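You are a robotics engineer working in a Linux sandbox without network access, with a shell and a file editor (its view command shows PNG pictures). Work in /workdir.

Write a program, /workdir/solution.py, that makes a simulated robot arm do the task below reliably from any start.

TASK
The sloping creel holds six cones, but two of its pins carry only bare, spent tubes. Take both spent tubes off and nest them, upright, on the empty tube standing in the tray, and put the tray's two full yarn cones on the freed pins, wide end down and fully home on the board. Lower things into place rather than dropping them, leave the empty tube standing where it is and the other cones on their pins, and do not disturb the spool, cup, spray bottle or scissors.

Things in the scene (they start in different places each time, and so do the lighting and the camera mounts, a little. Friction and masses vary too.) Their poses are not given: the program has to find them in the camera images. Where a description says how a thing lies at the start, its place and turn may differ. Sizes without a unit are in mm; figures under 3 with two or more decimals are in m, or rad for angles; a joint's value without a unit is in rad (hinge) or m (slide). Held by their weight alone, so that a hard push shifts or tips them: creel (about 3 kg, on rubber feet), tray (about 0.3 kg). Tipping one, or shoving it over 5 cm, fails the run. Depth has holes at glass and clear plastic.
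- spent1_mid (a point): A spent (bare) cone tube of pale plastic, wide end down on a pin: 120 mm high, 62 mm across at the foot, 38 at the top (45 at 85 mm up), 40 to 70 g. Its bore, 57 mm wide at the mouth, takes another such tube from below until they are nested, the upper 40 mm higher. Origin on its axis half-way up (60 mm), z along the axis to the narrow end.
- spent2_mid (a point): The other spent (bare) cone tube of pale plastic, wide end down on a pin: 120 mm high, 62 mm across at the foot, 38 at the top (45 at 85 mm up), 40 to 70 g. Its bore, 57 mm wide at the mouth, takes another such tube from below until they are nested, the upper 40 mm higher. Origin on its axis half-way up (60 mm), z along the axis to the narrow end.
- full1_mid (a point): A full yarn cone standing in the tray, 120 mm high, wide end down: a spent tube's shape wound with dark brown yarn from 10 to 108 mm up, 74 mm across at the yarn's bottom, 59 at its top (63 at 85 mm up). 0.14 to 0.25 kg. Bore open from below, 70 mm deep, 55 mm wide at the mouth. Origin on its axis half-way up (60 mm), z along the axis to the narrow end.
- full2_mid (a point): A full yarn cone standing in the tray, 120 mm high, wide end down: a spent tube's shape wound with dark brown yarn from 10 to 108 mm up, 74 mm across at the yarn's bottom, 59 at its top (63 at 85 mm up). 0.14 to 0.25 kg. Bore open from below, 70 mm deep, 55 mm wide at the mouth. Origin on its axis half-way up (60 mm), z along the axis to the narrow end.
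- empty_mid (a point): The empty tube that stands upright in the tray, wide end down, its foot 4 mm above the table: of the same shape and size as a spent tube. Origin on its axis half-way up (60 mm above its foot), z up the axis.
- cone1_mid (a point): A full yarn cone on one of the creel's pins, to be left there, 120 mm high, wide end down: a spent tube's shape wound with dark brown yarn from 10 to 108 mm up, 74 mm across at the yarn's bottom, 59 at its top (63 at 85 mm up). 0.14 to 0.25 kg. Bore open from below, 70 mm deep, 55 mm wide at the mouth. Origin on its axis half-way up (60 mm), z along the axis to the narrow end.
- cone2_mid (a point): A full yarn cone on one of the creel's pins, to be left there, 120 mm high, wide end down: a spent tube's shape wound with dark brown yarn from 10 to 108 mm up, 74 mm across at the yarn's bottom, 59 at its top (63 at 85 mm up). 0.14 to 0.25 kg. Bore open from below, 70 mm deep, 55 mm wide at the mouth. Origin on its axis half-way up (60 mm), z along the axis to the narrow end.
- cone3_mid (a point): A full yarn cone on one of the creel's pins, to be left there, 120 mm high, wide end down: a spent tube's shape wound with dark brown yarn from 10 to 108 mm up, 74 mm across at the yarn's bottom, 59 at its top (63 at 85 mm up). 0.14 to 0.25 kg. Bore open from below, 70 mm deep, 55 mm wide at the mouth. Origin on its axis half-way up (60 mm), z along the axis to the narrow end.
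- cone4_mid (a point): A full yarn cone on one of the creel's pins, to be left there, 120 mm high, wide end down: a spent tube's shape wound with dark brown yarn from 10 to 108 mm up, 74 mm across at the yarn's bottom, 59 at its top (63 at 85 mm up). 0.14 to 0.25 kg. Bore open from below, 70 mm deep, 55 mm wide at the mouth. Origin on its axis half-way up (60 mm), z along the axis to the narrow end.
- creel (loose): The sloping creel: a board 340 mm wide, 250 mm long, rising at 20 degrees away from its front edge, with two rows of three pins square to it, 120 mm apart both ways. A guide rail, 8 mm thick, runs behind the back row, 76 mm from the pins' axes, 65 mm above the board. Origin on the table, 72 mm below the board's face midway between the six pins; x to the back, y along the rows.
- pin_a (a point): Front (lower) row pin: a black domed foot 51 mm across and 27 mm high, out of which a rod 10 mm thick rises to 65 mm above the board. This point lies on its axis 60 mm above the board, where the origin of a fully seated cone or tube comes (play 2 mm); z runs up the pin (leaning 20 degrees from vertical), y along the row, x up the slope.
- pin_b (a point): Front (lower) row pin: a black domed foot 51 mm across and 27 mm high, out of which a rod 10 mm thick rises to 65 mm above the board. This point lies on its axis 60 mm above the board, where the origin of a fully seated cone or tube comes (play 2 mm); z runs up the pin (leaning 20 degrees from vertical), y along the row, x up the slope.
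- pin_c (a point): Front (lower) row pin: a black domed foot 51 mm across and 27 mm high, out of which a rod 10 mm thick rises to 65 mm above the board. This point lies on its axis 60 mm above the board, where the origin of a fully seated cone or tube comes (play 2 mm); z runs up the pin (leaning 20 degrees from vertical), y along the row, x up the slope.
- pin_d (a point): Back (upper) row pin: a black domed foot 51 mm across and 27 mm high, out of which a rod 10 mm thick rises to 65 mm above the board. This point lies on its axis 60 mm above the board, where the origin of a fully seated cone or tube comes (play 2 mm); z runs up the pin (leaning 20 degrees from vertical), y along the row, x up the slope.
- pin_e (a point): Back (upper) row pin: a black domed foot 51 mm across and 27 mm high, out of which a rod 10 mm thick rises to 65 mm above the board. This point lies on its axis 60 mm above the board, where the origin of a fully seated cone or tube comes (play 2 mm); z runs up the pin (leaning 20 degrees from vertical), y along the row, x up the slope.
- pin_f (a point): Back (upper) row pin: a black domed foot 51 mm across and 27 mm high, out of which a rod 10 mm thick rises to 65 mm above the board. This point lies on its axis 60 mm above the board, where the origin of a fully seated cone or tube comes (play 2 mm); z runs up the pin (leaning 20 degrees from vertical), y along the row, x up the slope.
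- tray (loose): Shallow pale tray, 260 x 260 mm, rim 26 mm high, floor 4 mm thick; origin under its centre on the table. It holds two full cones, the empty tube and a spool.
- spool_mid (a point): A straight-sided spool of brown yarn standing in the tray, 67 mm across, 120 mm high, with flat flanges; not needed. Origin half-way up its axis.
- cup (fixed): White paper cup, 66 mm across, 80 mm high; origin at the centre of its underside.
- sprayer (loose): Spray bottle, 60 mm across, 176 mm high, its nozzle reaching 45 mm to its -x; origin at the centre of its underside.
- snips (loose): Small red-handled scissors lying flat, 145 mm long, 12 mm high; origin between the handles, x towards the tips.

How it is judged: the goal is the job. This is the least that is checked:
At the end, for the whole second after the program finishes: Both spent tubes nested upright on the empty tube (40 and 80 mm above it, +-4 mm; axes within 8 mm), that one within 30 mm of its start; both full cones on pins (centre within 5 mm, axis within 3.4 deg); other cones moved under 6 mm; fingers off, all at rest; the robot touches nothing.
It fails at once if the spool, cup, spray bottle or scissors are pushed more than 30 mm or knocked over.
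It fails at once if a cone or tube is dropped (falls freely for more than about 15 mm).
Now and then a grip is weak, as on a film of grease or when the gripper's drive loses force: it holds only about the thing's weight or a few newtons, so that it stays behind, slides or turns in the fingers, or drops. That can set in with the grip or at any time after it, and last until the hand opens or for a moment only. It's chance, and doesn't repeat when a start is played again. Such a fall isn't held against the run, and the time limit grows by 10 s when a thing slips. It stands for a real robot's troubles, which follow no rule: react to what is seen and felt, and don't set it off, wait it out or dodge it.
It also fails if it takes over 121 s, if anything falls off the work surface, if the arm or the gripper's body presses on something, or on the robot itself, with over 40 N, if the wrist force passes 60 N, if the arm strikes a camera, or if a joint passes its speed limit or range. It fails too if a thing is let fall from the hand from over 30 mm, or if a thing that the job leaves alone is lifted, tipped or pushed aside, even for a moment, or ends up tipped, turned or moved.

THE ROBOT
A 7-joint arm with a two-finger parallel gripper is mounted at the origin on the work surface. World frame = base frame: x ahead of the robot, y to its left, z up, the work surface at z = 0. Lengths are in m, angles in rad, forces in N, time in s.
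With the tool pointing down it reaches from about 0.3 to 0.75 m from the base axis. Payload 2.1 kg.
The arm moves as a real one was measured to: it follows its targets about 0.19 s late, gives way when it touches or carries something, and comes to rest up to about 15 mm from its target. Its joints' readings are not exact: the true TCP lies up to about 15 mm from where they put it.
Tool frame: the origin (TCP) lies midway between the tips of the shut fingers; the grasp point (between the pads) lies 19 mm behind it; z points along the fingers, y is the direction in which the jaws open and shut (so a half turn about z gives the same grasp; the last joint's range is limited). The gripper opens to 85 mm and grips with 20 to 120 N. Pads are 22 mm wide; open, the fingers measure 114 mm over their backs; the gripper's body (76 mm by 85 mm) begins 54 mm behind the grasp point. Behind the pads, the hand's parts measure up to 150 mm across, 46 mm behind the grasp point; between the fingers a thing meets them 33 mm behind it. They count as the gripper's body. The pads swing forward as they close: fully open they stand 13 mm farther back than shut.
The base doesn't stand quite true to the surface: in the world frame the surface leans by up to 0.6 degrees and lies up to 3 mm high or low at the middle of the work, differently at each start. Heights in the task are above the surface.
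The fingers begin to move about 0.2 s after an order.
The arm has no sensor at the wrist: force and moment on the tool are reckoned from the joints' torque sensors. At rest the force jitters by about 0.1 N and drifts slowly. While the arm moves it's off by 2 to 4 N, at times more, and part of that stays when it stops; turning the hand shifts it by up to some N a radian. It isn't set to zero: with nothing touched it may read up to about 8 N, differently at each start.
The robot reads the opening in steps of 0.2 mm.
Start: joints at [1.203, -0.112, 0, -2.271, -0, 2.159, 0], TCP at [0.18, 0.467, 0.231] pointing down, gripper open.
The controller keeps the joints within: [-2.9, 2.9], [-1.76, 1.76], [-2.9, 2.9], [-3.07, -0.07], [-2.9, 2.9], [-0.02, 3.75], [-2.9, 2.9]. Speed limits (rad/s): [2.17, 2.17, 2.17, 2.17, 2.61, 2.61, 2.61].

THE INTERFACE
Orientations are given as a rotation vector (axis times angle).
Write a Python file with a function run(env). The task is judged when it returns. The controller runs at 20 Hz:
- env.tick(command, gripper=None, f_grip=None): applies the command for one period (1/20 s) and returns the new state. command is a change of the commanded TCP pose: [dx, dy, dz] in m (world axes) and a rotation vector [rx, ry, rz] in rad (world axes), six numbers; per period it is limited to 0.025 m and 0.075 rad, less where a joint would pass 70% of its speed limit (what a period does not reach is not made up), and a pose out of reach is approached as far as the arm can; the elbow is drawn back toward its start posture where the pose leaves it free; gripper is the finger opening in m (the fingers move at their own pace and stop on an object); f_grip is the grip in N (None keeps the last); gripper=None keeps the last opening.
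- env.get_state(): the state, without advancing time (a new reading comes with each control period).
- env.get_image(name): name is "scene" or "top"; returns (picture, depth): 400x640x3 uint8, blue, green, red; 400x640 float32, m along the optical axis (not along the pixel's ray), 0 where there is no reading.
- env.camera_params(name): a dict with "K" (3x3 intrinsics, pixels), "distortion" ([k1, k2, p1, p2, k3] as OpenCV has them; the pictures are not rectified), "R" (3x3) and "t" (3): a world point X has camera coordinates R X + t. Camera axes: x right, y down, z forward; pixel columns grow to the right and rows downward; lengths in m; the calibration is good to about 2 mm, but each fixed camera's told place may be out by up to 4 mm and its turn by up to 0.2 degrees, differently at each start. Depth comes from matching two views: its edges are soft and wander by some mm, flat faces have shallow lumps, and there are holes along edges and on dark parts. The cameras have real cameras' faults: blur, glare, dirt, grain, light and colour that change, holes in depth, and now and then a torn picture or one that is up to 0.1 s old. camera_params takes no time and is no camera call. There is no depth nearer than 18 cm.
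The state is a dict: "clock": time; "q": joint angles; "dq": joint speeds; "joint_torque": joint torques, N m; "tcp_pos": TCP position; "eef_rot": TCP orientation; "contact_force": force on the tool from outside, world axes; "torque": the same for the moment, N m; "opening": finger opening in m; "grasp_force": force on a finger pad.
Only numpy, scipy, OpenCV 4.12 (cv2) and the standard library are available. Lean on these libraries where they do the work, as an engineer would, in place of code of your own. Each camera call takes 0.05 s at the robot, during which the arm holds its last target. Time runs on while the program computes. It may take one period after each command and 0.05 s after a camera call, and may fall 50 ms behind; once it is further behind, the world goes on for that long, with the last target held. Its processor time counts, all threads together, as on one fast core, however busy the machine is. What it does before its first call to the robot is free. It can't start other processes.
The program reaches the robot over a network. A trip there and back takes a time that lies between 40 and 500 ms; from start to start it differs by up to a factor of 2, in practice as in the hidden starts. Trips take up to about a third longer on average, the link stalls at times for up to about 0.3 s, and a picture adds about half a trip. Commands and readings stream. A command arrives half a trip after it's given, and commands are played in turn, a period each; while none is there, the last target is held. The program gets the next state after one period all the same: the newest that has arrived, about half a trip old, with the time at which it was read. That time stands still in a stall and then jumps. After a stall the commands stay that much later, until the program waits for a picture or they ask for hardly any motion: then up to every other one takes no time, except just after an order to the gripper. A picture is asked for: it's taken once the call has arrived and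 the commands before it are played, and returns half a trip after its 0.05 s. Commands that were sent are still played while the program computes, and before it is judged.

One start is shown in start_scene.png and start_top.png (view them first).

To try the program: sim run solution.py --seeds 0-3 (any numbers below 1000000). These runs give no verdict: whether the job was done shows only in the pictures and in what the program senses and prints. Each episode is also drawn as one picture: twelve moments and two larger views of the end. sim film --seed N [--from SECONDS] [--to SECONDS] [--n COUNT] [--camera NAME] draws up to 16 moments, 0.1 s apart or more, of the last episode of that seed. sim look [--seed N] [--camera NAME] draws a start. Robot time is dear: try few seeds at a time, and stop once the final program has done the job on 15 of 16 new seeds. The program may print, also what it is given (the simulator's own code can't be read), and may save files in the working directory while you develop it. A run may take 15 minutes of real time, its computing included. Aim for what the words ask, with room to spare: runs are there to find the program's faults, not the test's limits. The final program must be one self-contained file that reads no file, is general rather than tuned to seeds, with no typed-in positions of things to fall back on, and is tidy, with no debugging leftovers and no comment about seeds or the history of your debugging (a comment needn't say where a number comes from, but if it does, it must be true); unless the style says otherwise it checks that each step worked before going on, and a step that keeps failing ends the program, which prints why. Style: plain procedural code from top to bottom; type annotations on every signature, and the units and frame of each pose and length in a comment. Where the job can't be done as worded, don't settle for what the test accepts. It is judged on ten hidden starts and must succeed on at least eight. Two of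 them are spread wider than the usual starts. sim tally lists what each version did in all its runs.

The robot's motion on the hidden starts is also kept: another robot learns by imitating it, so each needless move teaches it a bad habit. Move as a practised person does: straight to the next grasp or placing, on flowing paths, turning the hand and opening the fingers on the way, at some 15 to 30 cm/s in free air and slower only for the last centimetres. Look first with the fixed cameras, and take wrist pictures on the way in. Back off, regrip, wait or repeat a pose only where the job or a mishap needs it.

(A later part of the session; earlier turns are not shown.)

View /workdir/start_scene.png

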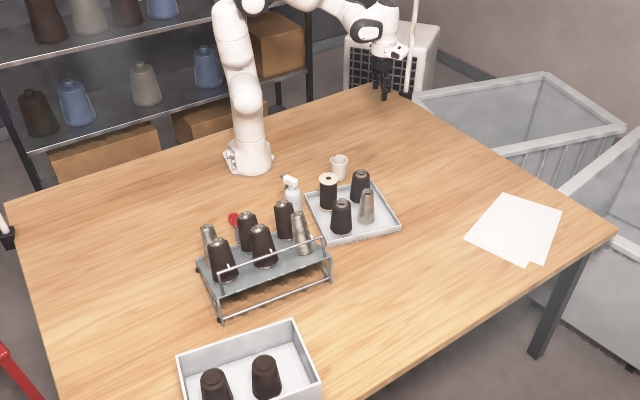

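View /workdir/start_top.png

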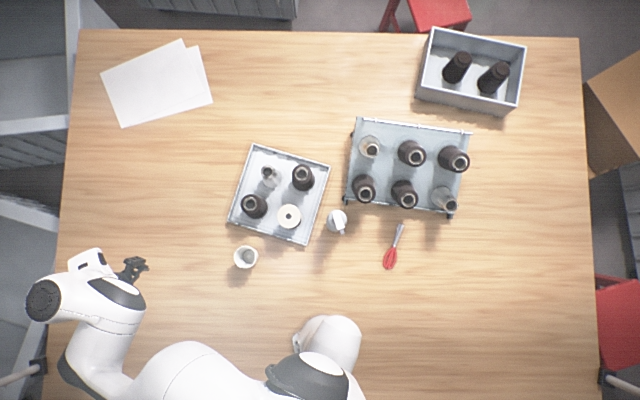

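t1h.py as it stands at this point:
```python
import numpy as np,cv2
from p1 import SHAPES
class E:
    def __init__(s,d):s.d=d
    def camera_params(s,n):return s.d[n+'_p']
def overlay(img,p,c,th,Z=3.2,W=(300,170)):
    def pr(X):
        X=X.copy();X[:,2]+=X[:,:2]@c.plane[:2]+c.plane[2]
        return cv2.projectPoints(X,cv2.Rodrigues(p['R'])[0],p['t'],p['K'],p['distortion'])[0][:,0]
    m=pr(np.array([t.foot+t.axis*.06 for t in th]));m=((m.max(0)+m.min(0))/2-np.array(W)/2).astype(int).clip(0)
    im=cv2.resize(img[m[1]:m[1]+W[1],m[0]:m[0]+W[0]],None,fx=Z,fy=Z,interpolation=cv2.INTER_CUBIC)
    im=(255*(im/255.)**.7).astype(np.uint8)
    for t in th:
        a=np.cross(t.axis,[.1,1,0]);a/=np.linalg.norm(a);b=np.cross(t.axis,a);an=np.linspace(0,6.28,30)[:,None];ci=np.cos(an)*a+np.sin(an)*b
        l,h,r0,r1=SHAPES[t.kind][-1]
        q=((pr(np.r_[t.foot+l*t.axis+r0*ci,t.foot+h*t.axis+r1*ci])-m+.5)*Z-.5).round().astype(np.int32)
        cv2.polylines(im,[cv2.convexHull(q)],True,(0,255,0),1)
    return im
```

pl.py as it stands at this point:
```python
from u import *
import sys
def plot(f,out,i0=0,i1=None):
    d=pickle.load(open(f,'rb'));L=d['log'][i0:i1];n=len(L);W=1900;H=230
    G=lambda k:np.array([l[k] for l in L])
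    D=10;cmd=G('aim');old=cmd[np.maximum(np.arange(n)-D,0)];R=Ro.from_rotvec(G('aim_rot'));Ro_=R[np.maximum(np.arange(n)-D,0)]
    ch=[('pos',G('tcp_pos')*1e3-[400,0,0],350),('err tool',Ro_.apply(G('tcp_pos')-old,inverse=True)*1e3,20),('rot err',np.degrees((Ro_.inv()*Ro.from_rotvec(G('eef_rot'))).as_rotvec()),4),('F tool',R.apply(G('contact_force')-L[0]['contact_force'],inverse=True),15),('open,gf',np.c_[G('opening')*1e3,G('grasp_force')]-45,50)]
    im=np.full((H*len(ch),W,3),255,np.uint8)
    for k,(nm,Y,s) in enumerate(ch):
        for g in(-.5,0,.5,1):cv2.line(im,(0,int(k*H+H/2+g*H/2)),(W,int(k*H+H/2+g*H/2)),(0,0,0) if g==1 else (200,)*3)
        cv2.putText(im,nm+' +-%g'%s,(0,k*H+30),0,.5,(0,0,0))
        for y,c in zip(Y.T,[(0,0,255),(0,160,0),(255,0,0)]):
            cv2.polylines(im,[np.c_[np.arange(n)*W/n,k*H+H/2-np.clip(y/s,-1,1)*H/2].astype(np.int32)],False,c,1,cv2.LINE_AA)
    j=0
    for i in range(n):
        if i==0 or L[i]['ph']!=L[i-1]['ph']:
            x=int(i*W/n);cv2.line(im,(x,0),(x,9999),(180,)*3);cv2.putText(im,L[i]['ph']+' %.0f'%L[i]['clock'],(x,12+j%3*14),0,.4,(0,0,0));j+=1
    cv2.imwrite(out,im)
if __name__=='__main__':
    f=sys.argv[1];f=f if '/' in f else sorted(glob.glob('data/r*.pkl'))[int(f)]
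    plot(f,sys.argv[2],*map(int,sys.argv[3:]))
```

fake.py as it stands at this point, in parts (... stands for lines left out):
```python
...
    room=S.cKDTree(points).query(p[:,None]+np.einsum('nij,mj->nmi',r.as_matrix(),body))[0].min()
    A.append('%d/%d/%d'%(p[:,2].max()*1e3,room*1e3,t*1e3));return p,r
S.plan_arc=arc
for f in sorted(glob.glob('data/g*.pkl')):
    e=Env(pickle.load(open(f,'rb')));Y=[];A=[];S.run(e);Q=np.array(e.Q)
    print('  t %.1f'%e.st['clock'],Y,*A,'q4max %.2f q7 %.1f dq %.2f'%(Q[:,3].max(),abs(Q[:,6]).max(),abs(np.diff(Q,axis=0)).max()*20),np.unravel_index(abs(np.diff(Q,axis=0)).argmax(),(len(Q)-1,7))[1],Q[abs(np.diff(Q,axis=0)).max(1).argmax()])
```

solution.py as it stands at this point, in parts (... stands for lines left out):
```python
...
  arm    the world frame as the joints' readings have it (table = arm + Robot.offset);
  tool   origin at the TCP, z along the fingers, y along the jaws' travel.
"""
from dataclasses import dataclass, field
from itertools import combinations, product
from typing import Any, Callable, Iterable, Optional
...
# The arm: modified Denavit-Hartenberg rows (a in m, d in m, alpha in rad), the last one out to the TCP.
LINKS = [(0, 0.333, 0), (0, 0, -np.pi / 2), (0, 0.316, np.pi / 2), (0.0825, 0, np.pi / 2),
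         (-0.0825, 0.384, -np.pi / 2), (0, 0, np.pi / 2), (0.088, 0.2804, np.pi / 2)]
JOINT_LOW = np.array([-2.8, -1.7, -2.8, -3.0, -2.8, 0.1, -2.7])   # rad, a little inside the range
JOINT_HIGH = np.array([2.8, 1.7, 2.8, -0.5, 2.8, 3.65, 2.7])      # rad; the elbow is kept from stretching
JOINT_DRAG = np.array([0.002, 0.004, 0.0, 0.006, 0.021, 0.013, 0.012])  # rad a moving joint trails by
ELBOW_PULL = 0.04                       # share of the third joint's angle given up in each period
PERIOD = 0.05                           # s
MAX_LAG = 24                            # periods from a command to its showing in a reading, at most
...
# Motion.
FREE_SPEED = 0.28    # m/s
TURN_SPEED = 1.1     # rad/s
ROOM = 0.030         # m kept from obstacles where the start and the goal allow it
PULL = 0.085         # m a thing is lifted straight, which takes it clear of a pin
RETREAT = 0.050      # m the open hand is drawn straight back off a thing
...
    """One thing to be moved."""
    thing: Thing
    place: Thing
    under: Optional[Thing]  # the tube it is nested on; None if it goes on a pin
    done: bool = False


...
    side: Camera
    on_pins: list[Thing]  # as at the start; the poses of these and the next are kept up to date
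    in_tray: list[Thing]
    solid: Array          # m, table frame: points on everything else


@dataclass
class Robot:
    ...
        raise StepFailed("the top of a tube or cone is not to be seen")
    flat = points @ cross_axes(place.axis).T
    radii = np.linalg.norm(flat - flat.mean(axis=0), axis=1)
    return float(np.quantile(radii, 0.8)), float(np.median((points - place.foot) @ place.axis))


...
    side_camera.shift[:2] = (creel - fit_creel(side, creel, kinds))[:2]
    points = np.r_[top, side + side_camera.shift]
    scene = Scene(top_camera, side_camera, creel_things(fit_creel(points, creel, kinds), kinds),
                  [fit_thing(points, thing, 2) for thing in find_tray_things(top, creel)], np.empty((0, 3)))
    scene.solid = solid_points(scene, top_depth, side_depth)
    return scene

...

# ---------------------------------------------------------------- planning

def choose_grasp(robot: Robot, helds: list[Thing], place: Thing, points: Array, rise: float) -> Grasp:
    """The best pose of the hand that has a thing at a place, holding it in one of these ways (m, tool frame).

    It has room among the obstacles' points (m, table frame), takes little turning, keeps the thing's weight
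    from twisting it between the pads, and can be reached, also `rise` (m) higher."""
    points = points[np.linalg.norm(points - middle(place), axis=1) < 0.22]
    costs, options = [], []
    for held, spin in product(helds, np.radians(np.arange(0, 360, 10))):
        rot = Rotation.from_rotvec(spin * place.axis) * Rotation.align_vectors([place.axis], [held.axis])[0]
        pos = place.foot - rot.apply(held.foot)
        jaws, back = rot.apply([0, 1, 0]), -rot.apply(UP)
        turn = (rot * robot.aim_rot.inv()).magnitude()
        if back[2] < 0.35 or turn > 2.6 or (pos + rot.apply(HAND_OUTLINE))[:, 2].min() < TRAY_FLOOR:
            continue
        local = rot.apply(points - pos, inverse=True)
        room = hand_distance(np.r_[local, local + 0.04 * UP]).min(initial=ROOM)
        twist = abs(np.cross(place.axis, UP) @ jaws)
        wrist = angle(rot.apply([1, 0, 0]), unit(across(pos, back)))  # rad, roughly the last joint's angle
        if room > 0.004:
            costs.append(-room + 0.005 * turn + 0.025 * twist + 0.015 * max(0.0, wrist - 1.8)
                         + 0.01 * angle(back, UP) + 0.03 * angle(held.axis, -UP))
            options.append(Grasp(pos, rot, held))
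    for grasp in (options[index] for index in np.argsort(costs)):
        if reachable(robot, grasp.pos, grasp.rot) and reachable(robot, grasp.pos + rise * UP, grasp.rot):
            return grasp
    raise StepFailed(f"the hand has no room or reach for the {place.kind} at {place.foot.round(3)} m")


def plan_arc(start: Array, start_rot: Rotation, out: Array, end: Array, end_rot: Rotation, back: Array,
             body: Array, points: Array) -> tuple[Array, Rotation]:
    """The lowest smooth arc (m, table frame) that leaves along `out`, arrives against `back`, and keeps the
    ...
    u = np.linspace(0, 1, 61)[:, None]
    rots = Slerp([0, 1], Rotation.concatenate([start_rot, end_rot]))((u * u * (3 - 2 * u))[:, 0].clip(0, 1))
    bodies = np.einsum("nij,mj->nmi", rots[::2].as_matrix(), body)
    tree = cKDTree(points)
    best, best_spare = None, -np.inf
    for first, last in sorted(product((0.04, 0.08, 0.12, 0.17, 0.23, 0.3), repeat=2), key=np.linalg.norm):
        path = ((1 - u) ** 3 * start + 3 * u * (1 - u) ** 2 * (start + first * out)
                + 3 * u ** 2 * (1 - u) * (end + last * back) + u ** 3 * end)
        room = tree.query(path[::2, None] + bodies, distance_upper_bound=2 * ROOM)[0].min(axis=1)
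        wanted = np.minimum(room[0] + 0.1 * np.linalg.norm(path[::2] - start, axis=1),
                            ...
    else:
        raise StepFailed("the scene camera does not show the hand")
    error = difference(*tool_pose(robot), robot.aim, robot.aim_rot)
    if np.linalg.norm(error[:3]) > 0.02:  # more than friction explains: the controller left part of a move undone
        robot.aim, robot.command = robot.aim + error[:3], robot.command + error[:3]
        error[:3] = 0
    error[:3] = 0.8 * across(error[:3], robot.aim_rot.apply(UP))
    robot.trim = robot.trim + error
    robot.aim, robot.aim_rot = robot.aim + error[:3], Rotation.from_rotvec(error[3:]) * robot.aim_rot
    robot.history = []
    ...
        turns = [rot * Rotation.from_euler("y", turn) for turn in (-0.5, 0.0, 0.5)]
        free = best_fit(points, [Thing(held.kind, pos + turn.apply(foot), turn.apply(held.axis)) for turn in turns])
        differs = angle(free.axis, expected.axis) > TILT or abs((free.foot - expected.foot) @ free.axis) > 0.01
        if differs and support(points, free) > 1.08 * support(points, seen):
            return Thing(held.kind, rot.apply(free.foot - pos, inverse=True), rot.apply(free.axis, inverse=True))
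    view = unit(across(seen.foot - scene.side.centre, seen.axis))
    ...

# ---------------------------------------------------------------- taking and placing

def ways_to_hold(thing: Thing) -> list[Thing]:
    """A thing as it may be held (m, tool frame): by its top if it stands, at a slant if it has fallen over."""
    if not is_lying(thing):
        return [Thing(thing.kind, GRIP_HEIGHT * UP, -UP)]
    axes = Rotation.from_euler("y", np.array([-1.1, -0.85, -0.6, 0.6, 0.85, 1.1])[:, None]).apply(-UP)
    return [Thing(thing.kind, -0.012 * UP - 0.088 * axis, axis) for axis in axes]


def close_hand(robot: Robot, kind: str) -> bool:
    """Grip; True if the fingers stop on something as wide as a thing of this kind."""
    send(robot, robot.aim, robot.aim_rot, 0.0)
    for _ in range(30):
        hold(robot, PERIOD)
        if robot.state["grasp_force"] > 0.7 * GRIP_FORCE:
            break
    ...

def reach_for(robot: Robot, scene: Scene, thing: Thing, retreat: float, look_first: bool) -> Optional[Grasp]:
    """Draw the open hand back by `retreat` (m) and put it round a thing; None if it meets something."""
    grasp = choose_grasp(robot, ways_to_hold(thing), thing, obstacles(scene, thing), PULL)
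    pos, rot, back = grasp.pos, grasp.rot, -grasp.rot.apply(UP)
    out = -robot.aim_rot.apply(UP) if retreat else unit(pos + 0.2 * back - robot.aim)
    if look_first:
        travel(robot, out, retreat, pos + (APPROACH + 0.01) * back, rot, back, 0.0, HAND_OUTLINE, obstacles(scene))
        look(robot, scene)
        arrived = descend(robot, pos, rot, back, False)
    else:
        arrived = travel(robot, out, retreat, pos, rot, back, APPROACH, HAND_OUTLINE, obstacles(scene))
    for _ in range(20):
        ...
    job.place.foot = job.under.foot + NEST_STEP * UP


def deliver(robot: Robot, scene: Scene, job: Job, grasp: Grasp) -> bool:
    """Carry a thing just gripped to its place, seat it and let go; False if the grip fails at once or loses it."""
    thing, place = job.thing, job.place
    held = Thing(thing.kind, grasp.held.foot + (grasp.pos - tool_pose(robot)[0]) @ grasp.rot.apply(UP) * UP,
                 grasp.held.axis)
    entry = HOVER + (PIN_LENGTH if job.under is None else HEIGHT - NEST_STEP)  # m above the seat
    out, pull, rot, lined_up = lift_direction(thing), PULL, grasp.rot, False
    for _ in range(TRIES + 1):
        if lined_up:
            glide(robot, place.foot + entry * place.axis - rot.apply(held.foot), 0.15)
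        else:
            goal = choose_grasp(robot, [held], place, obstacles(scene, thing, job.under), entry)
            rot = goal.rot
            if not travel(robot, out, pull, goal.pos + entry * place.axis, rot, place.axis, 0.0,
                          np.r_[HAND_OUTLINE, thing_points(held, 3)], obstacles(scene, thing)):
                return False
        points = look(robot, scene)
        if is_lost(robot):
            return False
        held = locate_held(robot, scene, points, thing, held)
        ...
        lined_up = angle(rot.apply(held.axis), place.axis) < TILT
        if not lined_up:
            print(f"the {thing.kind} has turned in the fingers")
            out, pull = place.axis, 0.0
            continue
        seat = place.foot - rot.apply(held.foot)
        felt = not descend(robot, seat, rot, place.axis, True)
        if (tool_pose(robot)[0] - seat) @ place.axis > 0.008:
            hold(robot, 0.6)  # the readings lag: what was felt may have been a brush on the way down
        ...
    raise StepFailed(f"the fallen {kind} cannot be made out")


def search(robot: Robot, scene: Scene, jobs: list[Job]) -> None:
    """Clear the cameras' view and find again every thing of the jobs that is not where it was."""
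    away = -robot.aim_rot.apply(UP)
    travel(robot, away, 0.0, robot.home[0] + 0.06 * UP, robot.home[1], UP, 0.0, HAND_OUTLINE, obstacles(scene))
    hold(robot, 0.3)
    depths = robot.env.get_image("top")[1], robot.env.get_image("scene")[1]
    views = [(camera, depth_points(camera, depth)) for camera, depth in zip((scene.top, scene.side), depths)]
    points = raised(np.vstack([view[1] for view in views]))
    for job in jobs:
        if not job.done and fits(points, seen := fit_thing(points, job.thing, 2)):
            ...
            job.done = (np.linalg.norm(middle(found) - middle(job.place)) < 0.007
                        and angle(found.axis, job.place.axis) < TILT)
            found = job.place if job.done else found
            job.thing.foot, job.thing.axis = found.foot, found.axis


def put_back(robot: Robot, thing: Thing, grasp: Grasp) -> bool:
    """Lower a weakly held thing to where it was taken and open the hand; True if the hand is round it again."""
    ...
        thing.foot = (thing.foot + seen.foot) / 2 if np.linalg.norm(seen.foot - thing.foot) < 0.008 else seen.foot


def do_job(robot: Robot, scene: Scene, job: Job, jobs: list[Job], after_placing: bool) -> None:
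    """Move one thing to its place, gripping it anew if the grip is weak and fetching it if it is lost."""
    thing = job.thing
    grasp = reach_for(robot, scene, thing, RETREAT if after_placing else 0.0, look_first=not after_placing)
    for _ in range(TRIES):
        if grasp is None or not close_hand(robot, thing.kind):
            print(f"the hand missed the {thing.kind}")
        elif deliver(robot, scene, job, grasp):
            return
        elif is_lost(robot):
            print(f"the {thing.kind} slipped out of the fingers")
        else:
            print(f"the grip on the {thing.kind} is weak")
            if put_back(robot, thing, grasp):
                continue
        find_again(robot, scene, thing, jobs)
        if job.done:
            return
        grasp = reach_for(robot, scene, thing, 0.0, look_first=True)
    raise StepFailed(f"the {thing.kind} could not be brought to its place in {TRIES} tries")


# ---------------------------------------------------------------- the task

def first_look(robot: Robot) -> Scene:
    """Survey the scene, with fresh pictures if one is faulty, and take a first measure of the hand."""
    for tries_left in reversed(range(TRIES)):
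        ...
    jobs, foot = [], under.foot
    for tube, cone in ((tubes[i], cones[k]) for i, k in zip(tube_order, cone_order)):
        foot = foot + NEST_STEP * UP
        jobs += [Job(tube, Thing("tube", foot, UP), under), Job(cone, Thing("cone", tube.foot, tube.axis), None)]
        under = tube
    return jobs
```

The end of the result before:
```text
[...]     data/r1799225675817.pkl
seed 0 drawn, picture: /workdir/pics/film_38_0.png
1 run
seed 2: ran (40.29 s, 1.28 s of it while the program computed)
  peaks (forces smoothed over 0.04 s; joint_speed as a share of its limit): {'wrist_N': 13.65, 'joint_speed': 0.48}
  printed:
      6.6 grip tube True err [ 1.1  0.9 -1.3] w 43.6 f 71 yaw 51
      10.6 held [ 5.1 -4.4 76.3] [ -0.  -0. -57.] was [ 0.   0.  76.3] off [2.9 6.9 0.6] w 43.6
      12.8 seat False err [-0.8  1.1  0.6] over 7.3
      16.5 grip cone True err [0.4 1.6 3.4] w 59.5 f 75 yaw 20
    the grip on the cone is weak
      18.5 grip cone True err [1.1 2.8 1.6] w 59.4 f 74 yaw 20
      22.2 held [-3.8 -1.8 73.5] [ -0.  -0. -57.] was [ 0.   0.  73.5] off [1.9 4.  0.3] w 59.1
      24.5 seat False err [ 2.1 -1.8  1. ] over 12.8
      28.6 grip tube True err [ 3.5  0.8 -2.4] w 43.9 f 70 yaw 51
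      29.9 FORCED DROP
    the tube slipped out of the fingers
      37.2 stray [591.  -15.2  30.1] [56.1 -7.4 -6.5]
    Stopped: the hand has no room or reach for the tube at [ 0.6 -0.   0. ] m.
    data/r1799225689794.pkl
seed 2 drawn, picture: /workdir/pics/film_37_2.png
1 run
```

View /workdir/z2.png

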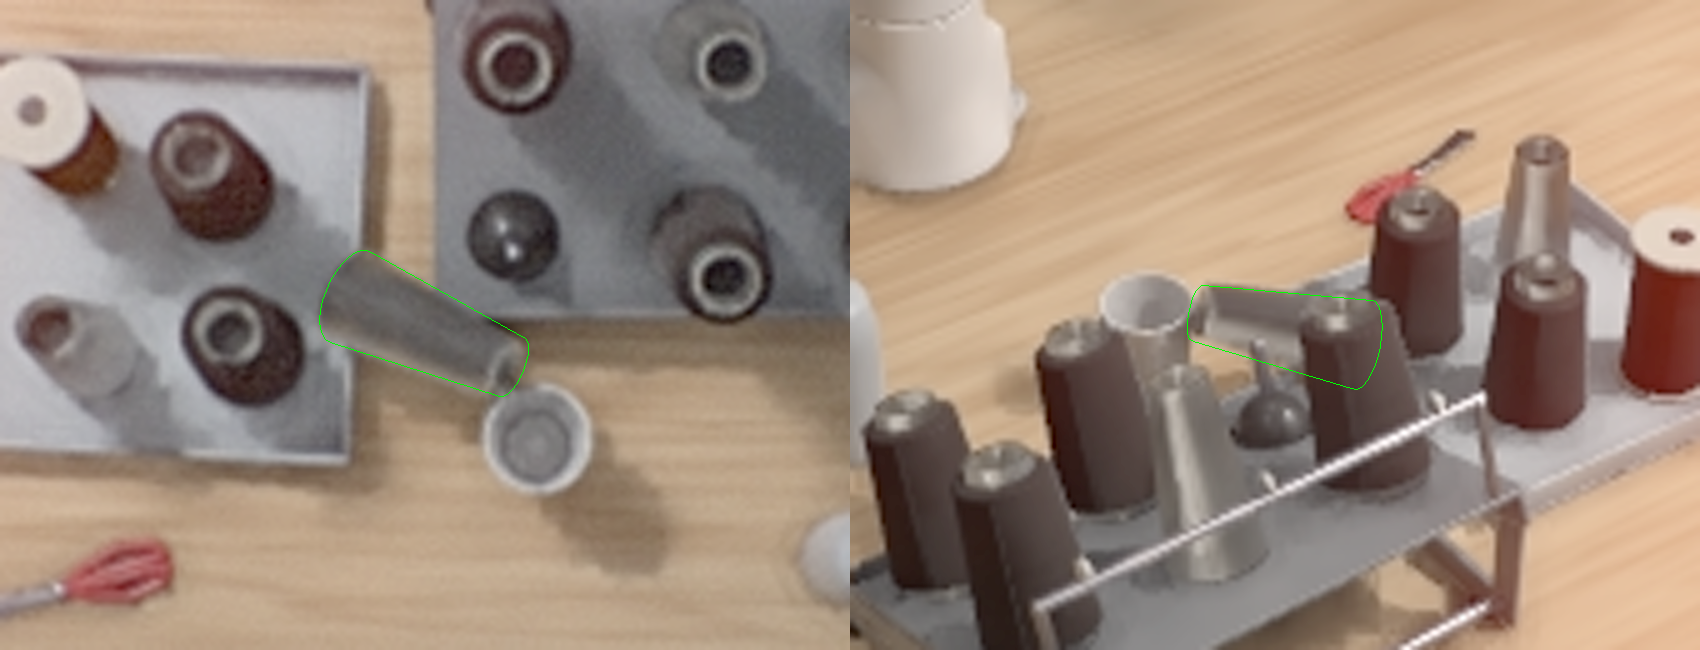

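```bash
cd /workdir; cat > t11.py <<'E'
import pickle,sys,cv2,numpy as np,solution as S,time
from t1h import *
np.set_printoptions(precision=2,suppress=True,linewidth=200)
ims=[]
for f,kind,v in[('1799225625087','tube',[467,140,33.6,56.5,-5.6,-4.6]),('1799225643375','cone',[194.4,-105.1,38.7,56.2,-7.7,-5.5]),('1799225675817','tube',[631.8,-42.2,30.3,45.5,-34,-5]),('1799225689794','tube',[591,-15.2,30.1,56.1,-7.4,-6.5])]:
    d=pickle.load(open('data/r%s.pkl'%f,'rb'));sh=d['shots'];sc=S.survey(E(d),sh[0]['depth'],sh[1]['depth']);v=np.array(v)
    k=[i for i,s in enumerate(sh) if s['n']=='top'][1];t=S.Thing(kind,v[:3]/1e3,S.unit(v[3:]))
    ims.append(overlay(sh[k]['img'],d['top_p'],sc.top,[t],4,(170,130)))
    st=sh[k]['s'];R=S.Rotation.from_rotvec(st['eef_rot']);r=S.Robot(None,st,None,st['tcp_pos'],R,None,None)
    views=[(c,S.depth_points(c,sh[k+i]['depth'])) for i,c in enumerate((sc.top,sc.side))]
    O=S.obstacles(sc,*[x for x in sc.on_pins+sc.in_tray if S.is_missing(views,x)]);o=[]
    for h in(.088,.06):
      for ph in(.6,.85,1.1,1.35,1.65,1.9):
        hs=[S.Thing(kind,-.012*S.UP-h*a,a) for a in S.Rotation.from_euler('y',np.array([[-ph],[ph]])).apply(-S.UP)]
        try:g=S.choose_grasp(r,hs,t,O,S.PULL);o.append(round(S.hand_distance(g.rot.apply(O-g.pos,inverse=True)).min()*1e3))
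        except S.StepFailed:o.append('-')
    print(o)
    Q=np.array([l['dq'] for l in d['log']]);i=(abs(Q)/[2.17,2.17,2.17,2.17,2.61,2.61,2.61]).max(1).argmax();l=d['log'][i];print(l['clock'],l['ph'],l['dq'],l['q'],l['tcp_pos'])
cv2.imwrite('z2.png',np.vstack([np.hstack(ims[:2]),np.hstack(ims[2:])]))
E
python3 t11.py; python3 pl.py data/r1799225643375.pkl z.png 0 330
```

View /workdir/z2.png

View /workdir/z.png

```text
['-', 6, 8, 9, '-', '-', '-', '-', '-', '-', '-', '-']
16.7583 look [-0.33  0.87  0.23  1.27  0.24 -1.12  0.16] [ 0.38  1.02 -0.17 -0.94  0.16  1.12  0.16] [0.53 0.17 0.11]
['-', '-', '-', 14, 47, '-', '-', '-', '-', 30, 20, '-']
8.8 travel [-1.52 -0.1   1.47 -0.   -0.   -0.56  0.  ] [ 0.79 -0.33 -1.49 -2.47 -0.22  2.65 -1.84] [ 0.44 -0.31  0.16]
['-', '-', '-', 58, 52, 34, '-', '-', 35, 34, 30, 12]
23.625 travel [ 0.04  0.46  0.21  0.71 -0.2  -0.27  0.34] [ 0.01 -0.27  0.26 -2.57 -0.13  2.64 -0.45] [0.5  0.12 0.23]
['-', '-', '-', 6, '-', '-', '-', '-', '-', '-', 9, '-']
20.3667 travel [ 0.19 -0.79  0.15 -1.05 -0.01  0.44 -0.  ] [-0.33  0.22  0.05 -1.87 -0.    2.18 -0.77] [ 0.61 -0.18  0.23]
```

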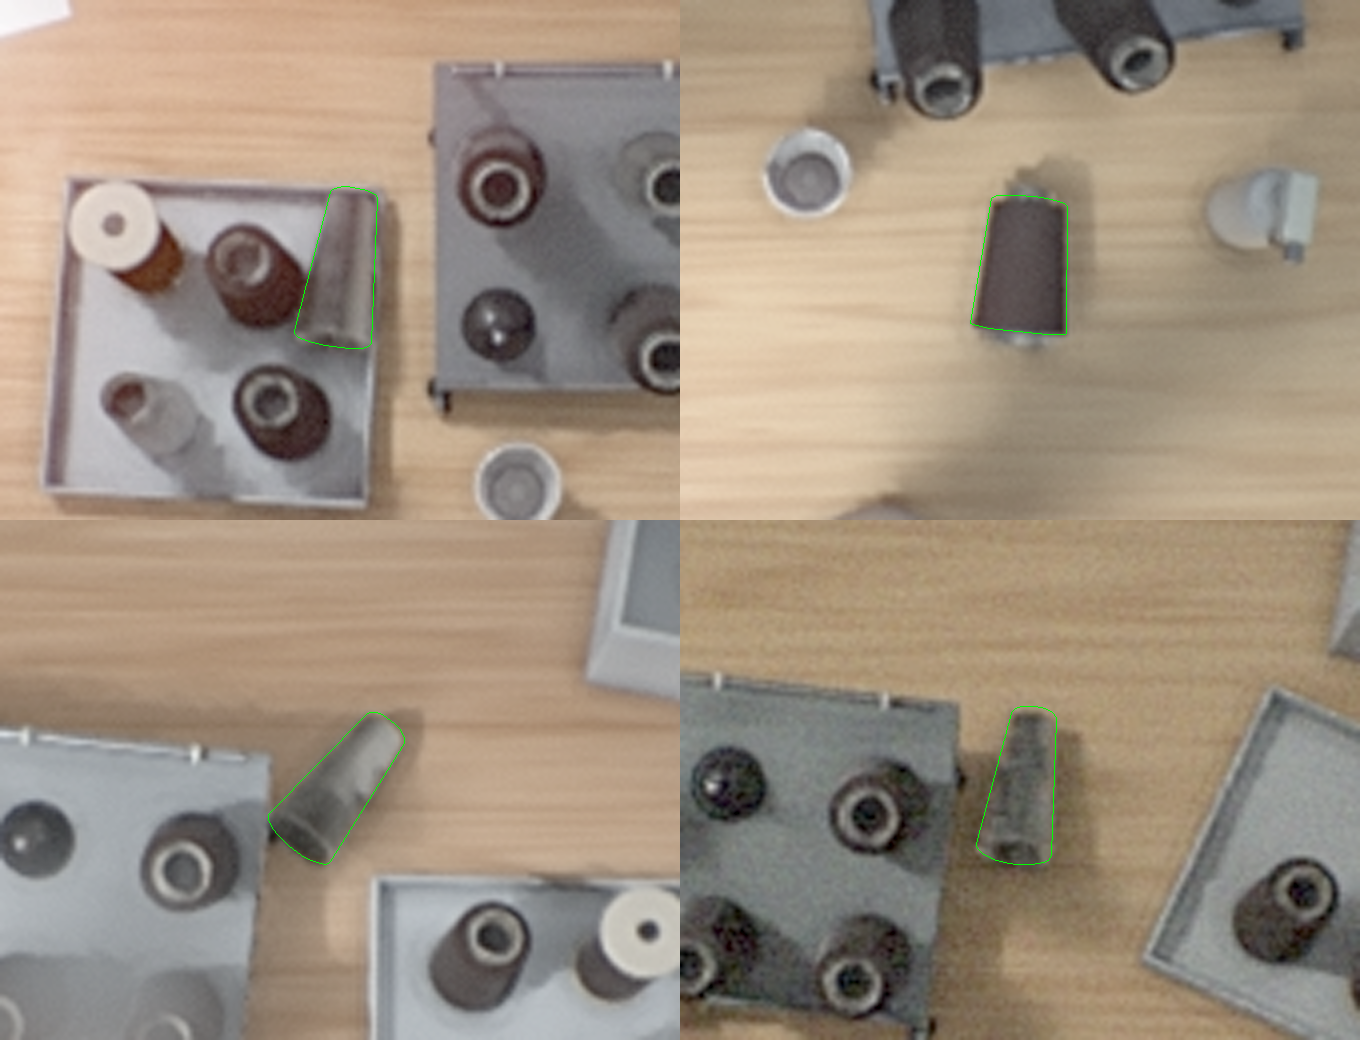

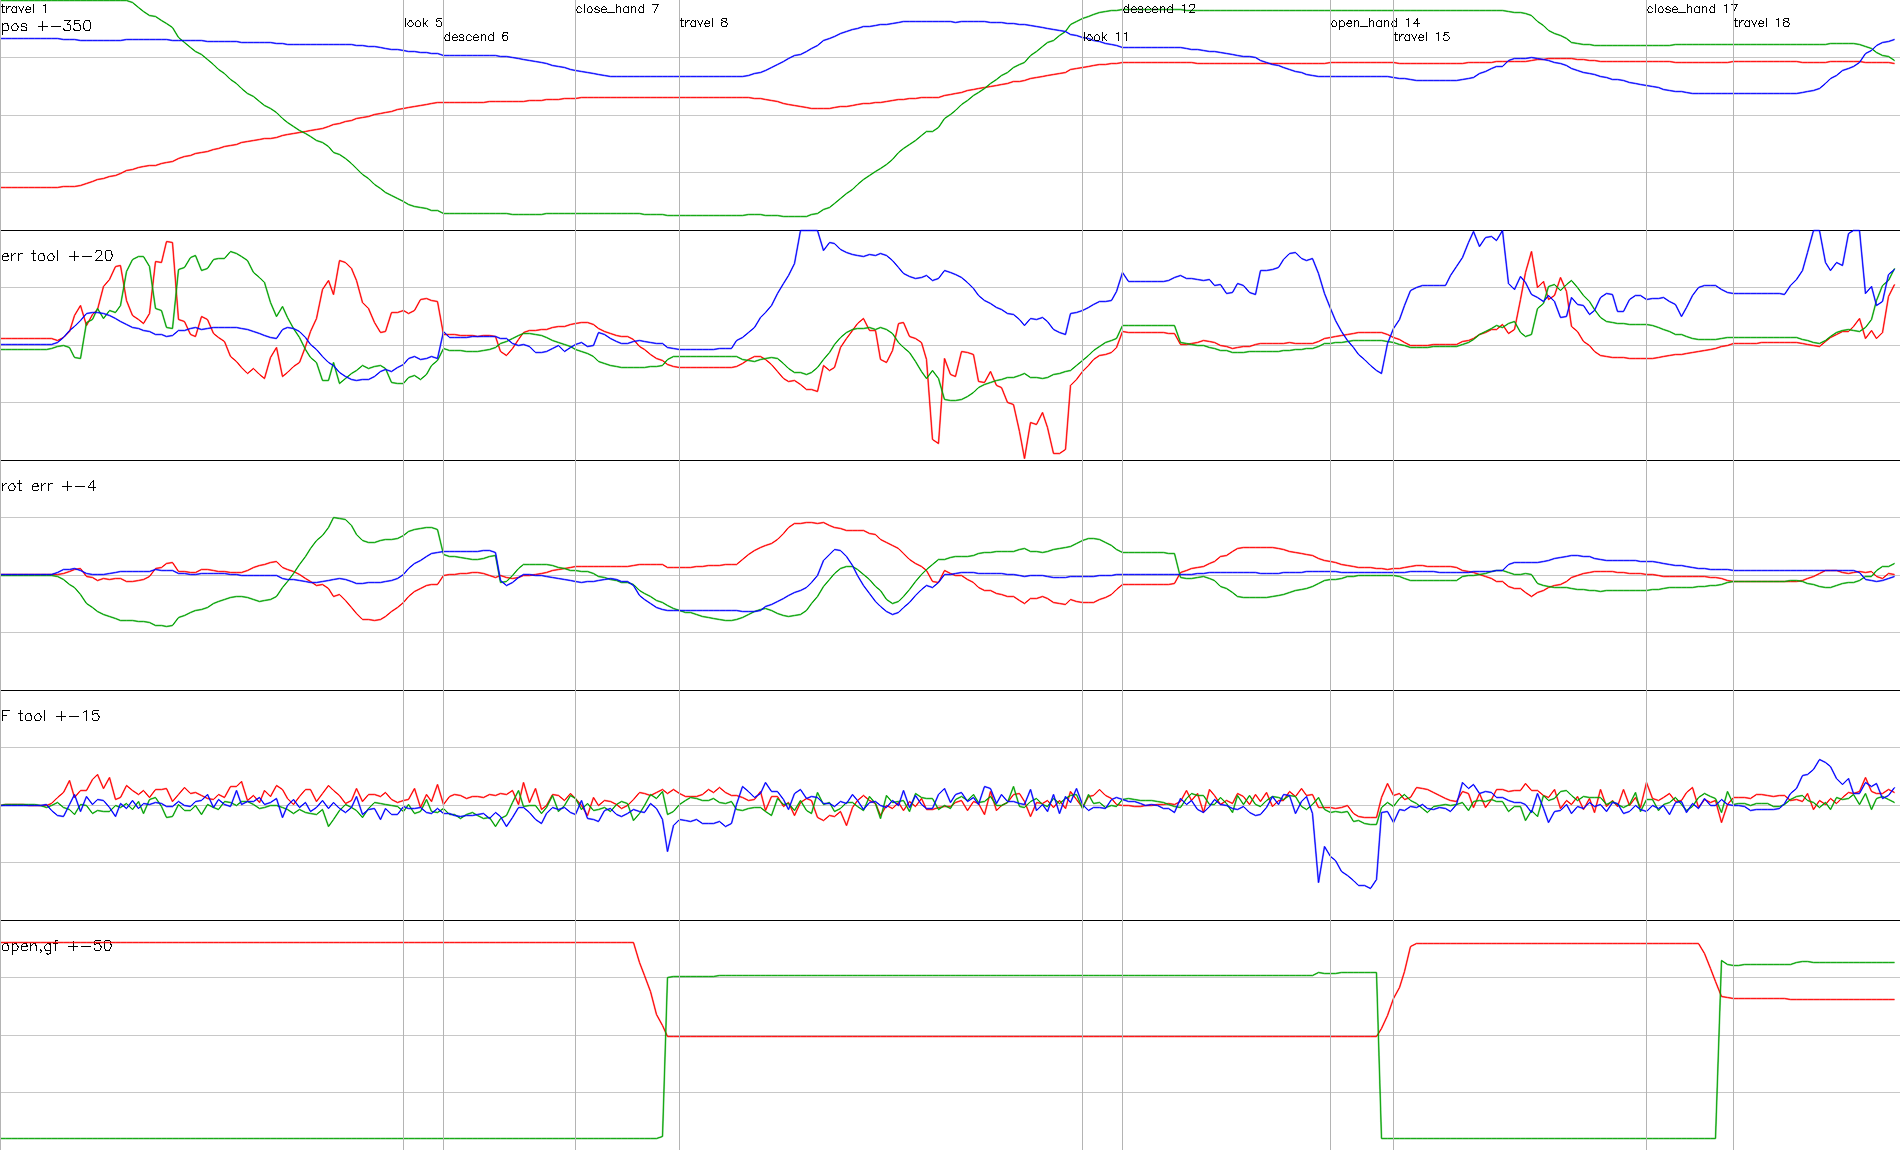

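```bash
cd /workdir; python3 - <<'E'
exec(open('ed.py').read())
rep('''    under: Optional[Thing]  # the tube it is nested on; None if it goes on a pin
''','''    entry: float                   # m above the place at which it begins to go onto a pin or tube
    under: Optional[Thing] = None  # the tube it is nested on
''')
rep("Job(tube, Thing(\"tube\", foot, UP), under), Job(cone, Thing(\"cone\", tube.foot, tube.axis), None)]","Job(tube, Thing(\"tube\", foot, UP), HEIGHT - NEST_STEP, under),\n                 Job(cone, Thing(\"cone\", tube.foot, tube.axis), PIN_LENGTH)]")
rep('''    solid: Array          # m, table frame: points on everything else
''','''    solid: Array          # m, table frame: points on everything else
    spots: Array          # m, table frame: bare spots on the table, noted when something has fallen
''')
rep('''                  [fit_thing(points, thing, 2) for thing in find_tray_things(top, creel)], np.empty((0, 3)))''','''                  [fit_thing(points, thing, 2) for thing in find_tray_things(top, creel)],
                  np.empty((0, 3)), np.empty((0, 3)))''')
rep("-2.8, -3.0, -2.8","-2.8, -3.06, -2.8")
rep("ELBOW_PULL = 0.04  ","ELBOW_PULL = 0.03  ")
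fn('reachable','''
def reachable(robot: Robot, pos: Array, rot: Rotation, points: Array) -> bool:
    """Whether the arm can go from where it is to a TCP pose (m, table frame) within its joints' range,
    and there has its wrist clear of the table and of the obstacles' points (m, table frame)."""
    joints = robot.state["q"]
    for _ in range(30):
        at, axes, jacobian = arm_pose(joints)
        motion = difference(pos - robot.offset, rot, at, Rotation.from_matrix(axes))
        if np.abs(motion).max() < 0.002:
            wrist = arm_pose(joints[:5])[0]
            clear = min(wrist[2], np.linalg.norm(points - wrist, axis=1).min()) > 0.125
            return clear and bool(np.all((JOINT_LOW < joints) & (joints < JOINT_HIGH)))
        joints = joints + joint_step(joints, jacobian, limited(motion, 0.07, 0.25), 0.15)
    return False
''')
fn('choose_grasp','''
def choose_grasp(robot: Robot, helds: list[Thing], place: Thing, points: Array, rise: float) -> Grasp:
    """The best pose of the hand that has a thing at a place, holding it in one of these ways (m, tool frame).

    It has room among the obstacles' points (m, table frame), takes little turning, keeps the thing's weight
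    from twisting it between the pads, and can be reached, also `rise` (m) higher."""
    nearby = points[np.linalg.norm(points - middle(place), axis=1) < 0.24]
    costs, options = [], []
    for held in helds:
        aligned = Rotation.align_vectors([place.axis], [held.axis])[0]
        for rot in Rotation.from_rotvec(np.outer(np.radians(np.arange(0, 360, 10)), place.axis)) * aligned:
            pos = place.foot - rot.apply(held.foot)
            jaws, back = rot.apply([0, 1, 0]), -rot.apply(UP)
            turn = (rot * robot.aim_rot.inv()).magnitude()
            twist = abs(np.cross(place.axis, UP) @ jaws)
            if back[2] < 0.4 or turn > 2.6 or (is_lying(place) and abs(jaws[2]) > 0.45):
                continue
            local = rot.apply(nearby - pos, inverse=True)
            room = hand_distance(np.r_[local, local + 0.04 * UP]).min(initial=ROOM)
            wrist = angle(rot.apply([1, 0, 0]), unit(across(pos, back)))  # rad, roughly the last joint's angle
            if room > 0.003 and (pos + rot.apply(HAND_OUTLINE))[:, 2].min() > TRAY_FLOOR:
                costs.append(-room + 0.005 * turn + 0.025 * twist * (not is_lying(place))
                             + 0.015 * max(0.0, wrist - 1.8) + 0.01 * angle(back, UP) + 0.03 * angle(held.axis, -UP))
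                options.append(Grasp(pos, rot, held))
    for grasp in (options[index] for index in np.argsort(costs)):
        if all(reachable(robot, grasp.pos + lift * UP, grasp.rot, points) for lift in (0.0, rise)):
            return grasp
    raise StepFailed(f"the hand has no room or reach for the {place.kind} at {place.foot.round(3)} m")
''')
rep('''    tree = cKDTree(points)
''','''    radii = np.linalg.norm([start[:2], (start + end)[:2] / 2, end[:2]], axis=1)
    bow = max(0.0, min(SWEEP_RADIUS, radii[::2].mean()) - radii[1]) * unit(across(start + end, UP))
    tree = cKDTree(points)
''')
rep("+ u ** 3 * end)","+ u ** 3 * end + 16 * (u * (1 - u)) ** 2 * bow)")
rep("ROOM = 0.030 ","SWEEP_RADIUS = 0.50  # m: long moves bow out to this far from the base, or the elbow would wind up\nROOM = 0.030 ")
rep('''    if np.linalg.norm(error[:3]) > 0.02:  # more than friction explains: the controller left part of a move undone
        robot.aim, robot.command = robot.aim + error[:3], robot.command + error[:3]
        error[:3] = 0
    error[:3] = 0.8 * across(error[:3], robot.aim_rot.apply(UP))
''','''    # What friction and the load do not explain is motion that the controller left undone.
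    undone = error[:3] - error[:3].clip((-0.01, -0.01, -0.007), (0.01, 0.01, 0.002))
    robot.aim, robot.command = robot.aim + undone, robot.command + undone
    error[:3] = 0.8 * across(error[:3] - undone, robot.aim_rot.apply(UP))
''')
rep("if differs and support(points, free) > 1.08 * support(points, seen):","if differs and fits(points, free) and support(points, free) > 1.08 * support(points, seen):")
fn('ways_to_hold','''
def ways_to_hold(thing: Thing) -> list[Thing]:
    """A thing as it may be held (m, tool frame): by its top if it stands, at a slant or square on if it lies."""
    if not is_lying(thing):
        return [Thing(thing.kind, GRIP_HEIGHT * UP, -UP)]
    helds = []
    # Each way: the angle (rad) between the hand and the thing, and how far up it (m) the pads pinch it.
    for (slant, pinch), side in product(((0.75, 0.088), (1.0, 0.088), (1.35, 0.085), (1.35, 0.06),
                                         (1.65, 0.085), (1.65, 0.06)), (-1, 1)):
        axis = Rotation.from_euler("y", side * slant).apply(-UP)
        helds.append(Thing(thing.kind, -0.012 * UP - pinch * axis, axis))
    return helds
''')
i=s.index('def deliver(');j=s.index('\n\n\n',i);b=s[i:j]
b=b.replace("entry = HOVER + (PIN_LENGTH if job.under is None else HEIGHT - NEST_STEP)  # m above the seat","entry, up = job.entry + HOVER, lift_direction(place)")
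b=b.replace("entry * place.axis","entry * up").replace("rot, place.axis, 0.0","rot, up, 0.0").replace("out, pull = place.axis, 0.0","out, pull = up, 0.0").replace("rot, place.axis, True","rot, up, True").replace("@ place.axis","@ up").replace("* place.axis","* up")
s=s[:i]+b+s[j:]
rep('''        look(robot, scene)
        arrived = descend(robot, pos, rot, back, False)
''','''        look(robot, scene)
        arrived = descend(robot, pos, rot, back, False)
''')
rep('''    depths = robot.env.get_image("top")[1], robot.env.get_image("scene")[1]
    views = [(camera, depth_points(camera, depth)) for camera, depth in zip((scene.top, scene.side), depths)]
''','''    (picture, top_depth), side_depth = robot.env.get_image("top"), robot.env.get_image("scene")[1]
    views = [(scene.top, depth_points(scene.top, top_depth)), (scene.side, depth_points(scene.side, side_depth))]
''')
rep('''            job.thing.foot, job.thing.axis = found.foot, found.axis
''','''            job.thing.foot, job.thing.axis = found.foot, found.axis
    scene.spots = bare_spots(scene, picture, top_depth, views[1][1], strays)
''')
rep('''def search(''','''def bare_spots(scene: Scene, picture: Array, top_depth: Array, side: Array, strays: list[Thing]) -> Array:
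    """Spots (m, table frame) in easy reach where the scene camera's points show bare table with room around it.

    The scissors are too flat for depth, and are known by their red handles in the top camera's picture."""
    blue, green, red = cv2.blur(picture, (3, 3)).astype(float).transpose(2, 0, 1)
    handles = depth_points(scene.top, np.where(red > 2.0 * np.maximum(green, blue) + 10, top_depth, np.float32(0)))
    spots = np.array([[radius * np.cos(bearing), radius * np.sin(bearing), 0.0]
                      for radius, bearing in product((0.42, 0.48, 0.54, 0.6), np.arange(-1.1, 1.11, 0.1))])
    seen = cKDTree(side[side[:, 2] < 0.012]).query(spots)[0] < 0.012
    roomy = cKDTree(obstacles(scene, *strays)[:, :2]).query(spots[:, :2])[0] > 0.12
    off_scissors = cKDTree(handles[handles[:, 2] < 0.025]).query(spots)[0] > 0.19
    return spots[seen & roomy & off_scissors]


def plan_righting(robot: Robot, scene: Scene, thing: Thing, held: Thing) -> Job:
    """Where to stand a fallen thing, held like this (m, tool frame), so that it can be taken by its top.

    If the hand cannot stand it up, it is laid down with its narrow end round towards the arm instead."""
    points = obstacles(scene, thing)
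    spots = scene.spots[np.argsort(np.linalg.norm(scene.spots - middle(thing), axis=1))][:12:2]
    places = [Thing(thing.kind, spot, UP) for spot in spots if angle(held.axis, -UP) < 1.1]
    low, high, r_low, r_high = SHAPES[thing.kind][-1]
    for spot, turn in product(spots, (0.0, 0.7, -0.7, 1.3, -1.3)):
        heading = Rotation.from_euler("z", turn).apply(-unit(spot))
        axis = unit(heading - (r_low - r_high) / (high - low) * UP)
        places.append(Thing(thing.kind, spot - heading * HEIGHT / 2 + r_low * UP, axis))
    for place in places:
        with suppress(StepFailed):
            choose_grasp(robot, [held], place, points, 0.01 + HOVER)
            return Job(thing, place, 0.01)
    raise StepFailed(f"there is no free spot on which to right the fallen {thing.kind}")


def search(''')
rep("from dataclasses","from contextlib import suppress\nfrom dataclasses")
fn('do_job','''
def do_job(robot: Robot, scene: Scene, job: Job, jobs: list[Job], after_placing: bool) -> None:
    """Move one thing to its place. Grip it anew if the grip is weak; if it is lost, find it and right it."""
    thing = job.thing
    grasp = reach_for(robot, scene, thing, RETREAT if after_placing else 0.0, not after_placing or is_lying(thing))
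    for _ in range(2 * TRIES):
        if grasp is None or not close_hand(robot, thing.kind):
            print(f"the hand missed the {thing.kind}")
        elif deliver(robot, scene, plan_righting(robot, scene, thing, grasp.held) if is_lying(thing) else job, grasp):
            if job.done:
                return
            grasp = reach_for(robot, scene, thing, RETREAT, True)
            continue
        elif is_lost(robot):
            print(f"the {thing.kind} slipped out of the fingers")
        else:
            print(f"the grip on the {thing.kind} is weak")
            if put_back(robot, thing, grasp):
                continue
        find_again(robot, scene, thing, jobs)
        if job.done:
            return
        grasp = reach_for(robot, scene, thing, 0.0, True)
    raise StepFailed(f"the {thing.kind} could not be brought to its place in {2 * TRIES} grips")
''')
save()
t=open('fake.py').read().replace("'q4max %.2f q7","'q3 %.2f q4min %.2f'%(abs(Q[:,2]).max(),Q[:,3].min()),'q4max %.2f q7");open('fake.py','w').write(t)
E
OMP_NUM_THREADS=1 python3 fake.py | grep -v ^Done | cut -c1-170
python3 - <<'E'
import pickle,glob,cv2,numpy as np
o=[]
for f in sorted(glob.glob('data/g*.pkl')):
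    im=pickle.load(open(f,'rb'))['top'][0][0];b,g,r=cv2.blur(im,(3,3)).astype(float).transpose(2,0,1)
    o.append([int((r>k*np.maximum(g,b)+10)[50:340,100:560].sum()) for k in(1.5,1.7,2.)])
print(o)
E
```

```text
  t 33.0 [74, 70, 64, 60] 237/41/2 317/25/11 186/27/1 330/38/15 228/21/1 330/25/6 250/28/3 331/31/11 q3 1.08 q4min -2.51 q4max -1.37 q7 2.5 dq 1.40 4 [ 0.14 -0.07 -0.79 -
  t 28.7 [49, -50, -64, -60] 232/41/1 242/25/2 196/27/2 217/34/2 228/22/1 330/25/7 233/28/2 332/38/14 q3 0.72 q4min -2.84 q4max -2.10 q7 1.7 dq 1.26 6 [-0.25 -0.13 -0.15 
  t 32.1 [75, 130, 56, 50] 227/40/2 289/25/7 196/27/2 291/35/11 228/21/2 340/25/6 219/27/1 424/29/19 q3 0.88 q4min -2.46 q4max -1.89 q7 2.4 dq 1.17 4 [ 0.03 -0.01 -0.59 -
  t 29.2 [50, 50, 50, 10] 233/41/1 302/25/8 196/27/2 307/31/13 228/22/1 310/25/5 242/27/2 351/38/17 q3 0.62 q4min -2.45 q4max -1.99 q7 1.4 dq 0.86 6 [ 0.09 -0.29  0.36 -2
  t 27.4 [54, 50, 54, 50] 236/41/1 242/25/2 185/27/2 217/37/2 228/21/1 330/25/6 233/27/3 332/36/14 q3 0.50 q4min -2.87 q4max -2.12 q7 1.3 dq 0.88 1 [ 0.34 -0.33 -0.39 -2.
  t 29.7 [50, 20, 50, 50] 233/41/1 242/25/2 184/27/1 241/31/6 228/21/1 330/25/7 241/27/2 319/34/12 q3 0.63 q4min -2.79 q4max -1.47 q7 1.5 dq 1.11 3 [-0.24  0.38 -0.14 -1.
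  t 28.3 [87, 60, 87, 30] 233/42/1 242/25/2 195/28/2 261/35/10 228/22/1 283/25/2 224/28/2 327/29/13 q3 0.67 q4min -2.74 q4max -1.71 q7 1.8 dq 1.54 6 [-0.43  0.05 -0.11 -2
  t 30.7 [83, 60, 54, 50] 229/41/1 289/25/9 186/28/2 340/28/22 228/22/1 310/25/5 242/27/2 319/37/11 q3 0.79 q4min -2.50 q4max -2.03 q7 2.2 dq 1.21 6 [ 0.   -0.04 -0.36 -2
  t 31.6 [49, -30, -64, 20] 239/41/1 316/25/9 185/28/2 328/30/16 228/23/1 282/25/2 268/27/3 251/29/2 q3 0.78 q4min -2.44 q4max -1.79 q7 2.4 dq 1.21 6 [ 0.17 -0.17  0.57 -
  t 29.9 [88, 70, 59, 60] 233/41/2 300/25/6 185/27/2 328/32/15 228/23/1 324/25/5 218/28/1 350/38/14 q3 0.97 q4min -2.66 q4max -1.62 q7 2.3 dq 1.43 4 [ 0.45 -0.11 -0.81 -2
  t 30.1 [80, 60, 51, 50] 233/41/1 335/25/11 195/28/2 328/31/16 228/21/1 343/25/7 224/27/2 423/20/17 q3 0.66 q4min -2.53 q4max -1.65 q7 1.4 dq 0.80 3 [ 0.03  0.25 -0.31 -
  t 26.8 [69, 30, 59, 50] 235/41/1 242/25/2 195/28/2 216/30/2 228/21/1 283/25/2 223/27/2 251/33/2 q3 0.58 q4min -2.94 q4max -1.56 q7 1.4 dq 1.27 3 [ 0.28  0.1  -0.58 -2.0
  t 32.3 [55, 30, 55, 50] 230/32/1 302/25/10 196/28/2 306/37/16 228/21/1 343/25/7 219/27/1 332/29/11 q3 1.12 q4min -2.67 q4max -1.55 q7 2.1 dq 1.09 3 [ 0.16  0.23  0.14 -
  t 28.5 [52, 60, 52, 60] 247/41/1 263/25/2 185/28/2 265/32/6 224/21/1 306/25/8 251/28/3 280/30/10 q3 0.51 q4min -2.67 q4max -1.99 q7 1.4 dq 0.88 1 [-0.05 -0.19 -0.21 -2.
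  t 27.4 [90, 130, 62, 40] 239/42/1 242/25/2 195/27/2 261/31/10 228/23/1 283/25/2 218/27/1 281/30/8 q3 0.81 q4min -2.86 q4max -1.94 q7 1.9 dq 1.05 6 [ 0.03 -0.35 -0.18 -2
  t 29.4 [49, 50, 49, 50] 235/41/1 320/25/9 196/27/2 340/32/21 228/21/1 330/25/6 242/27/2 332/33/12 q3 0.66 q4min -2.73 q4max -1.55 q7 1.4 dq 0.95 3 [ 0.13 -0.14  0.32 -2
  t 29.3 [57, 70, 57, 60] 235/41/1 242/25/2 185/27/1 241/30/6 228/22/1 340/25/6 242/28/2 319/35/11 q3 0.64 q4min -2.77 q4max -1.80 q7 1.6 dq 0.96 3 [ 0.52  0.16  0.   -2.
  t 29.0 [58, -20, -55, -70] 244/41/1 327/25/9 196/27/2 332/36/13 224/22/1 274/25/2 232/27/3 216/29/3 q3 0.52 q4min -2.86 q4max -1.76 q7 1.7 dq 1.18 3 [-0.23  0.18 -0.07 
  t 28.4 [50, 50, 50, 40] 236/41/1 242/25/2 184/27/1 216/36/2 228/21/1 340/25/6 241/27/2 303/33/8 q3 0.60 q4min -2.75 q4max -1.73 q7 1.4 dq 1.10 3 [ 0.34 -0.02 -0.2  -2.1
  t 30.8 [50, 80, 50, 80] 244/41/1 317/25/8 195/27/2 332/36/13 223/20/1 306/25/6 218/27/1 328/37/18 q3 0.68 q4min -2.75 q4max -1.60 q7 1.9 dq 1.43 6 [ 0.37  0.39  0.06 -1
[[207, 170, 51], [219, 190, 83], [185, 150, 56], [221, 180, 148], [562, 325, 117], [206, 170, 135], [224, 194, 158], [241, 210, 171], [5, 0, 0], [207, 164, 84], [196, 165, 131], [219, 196, 163], [186, 149, 24], [224, 189, 143], [216, 178, 122], [203, 169, 128], [225, 194, 157], [200, 165, 106], [211, 179, 127], [207, 165, 53]]
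```

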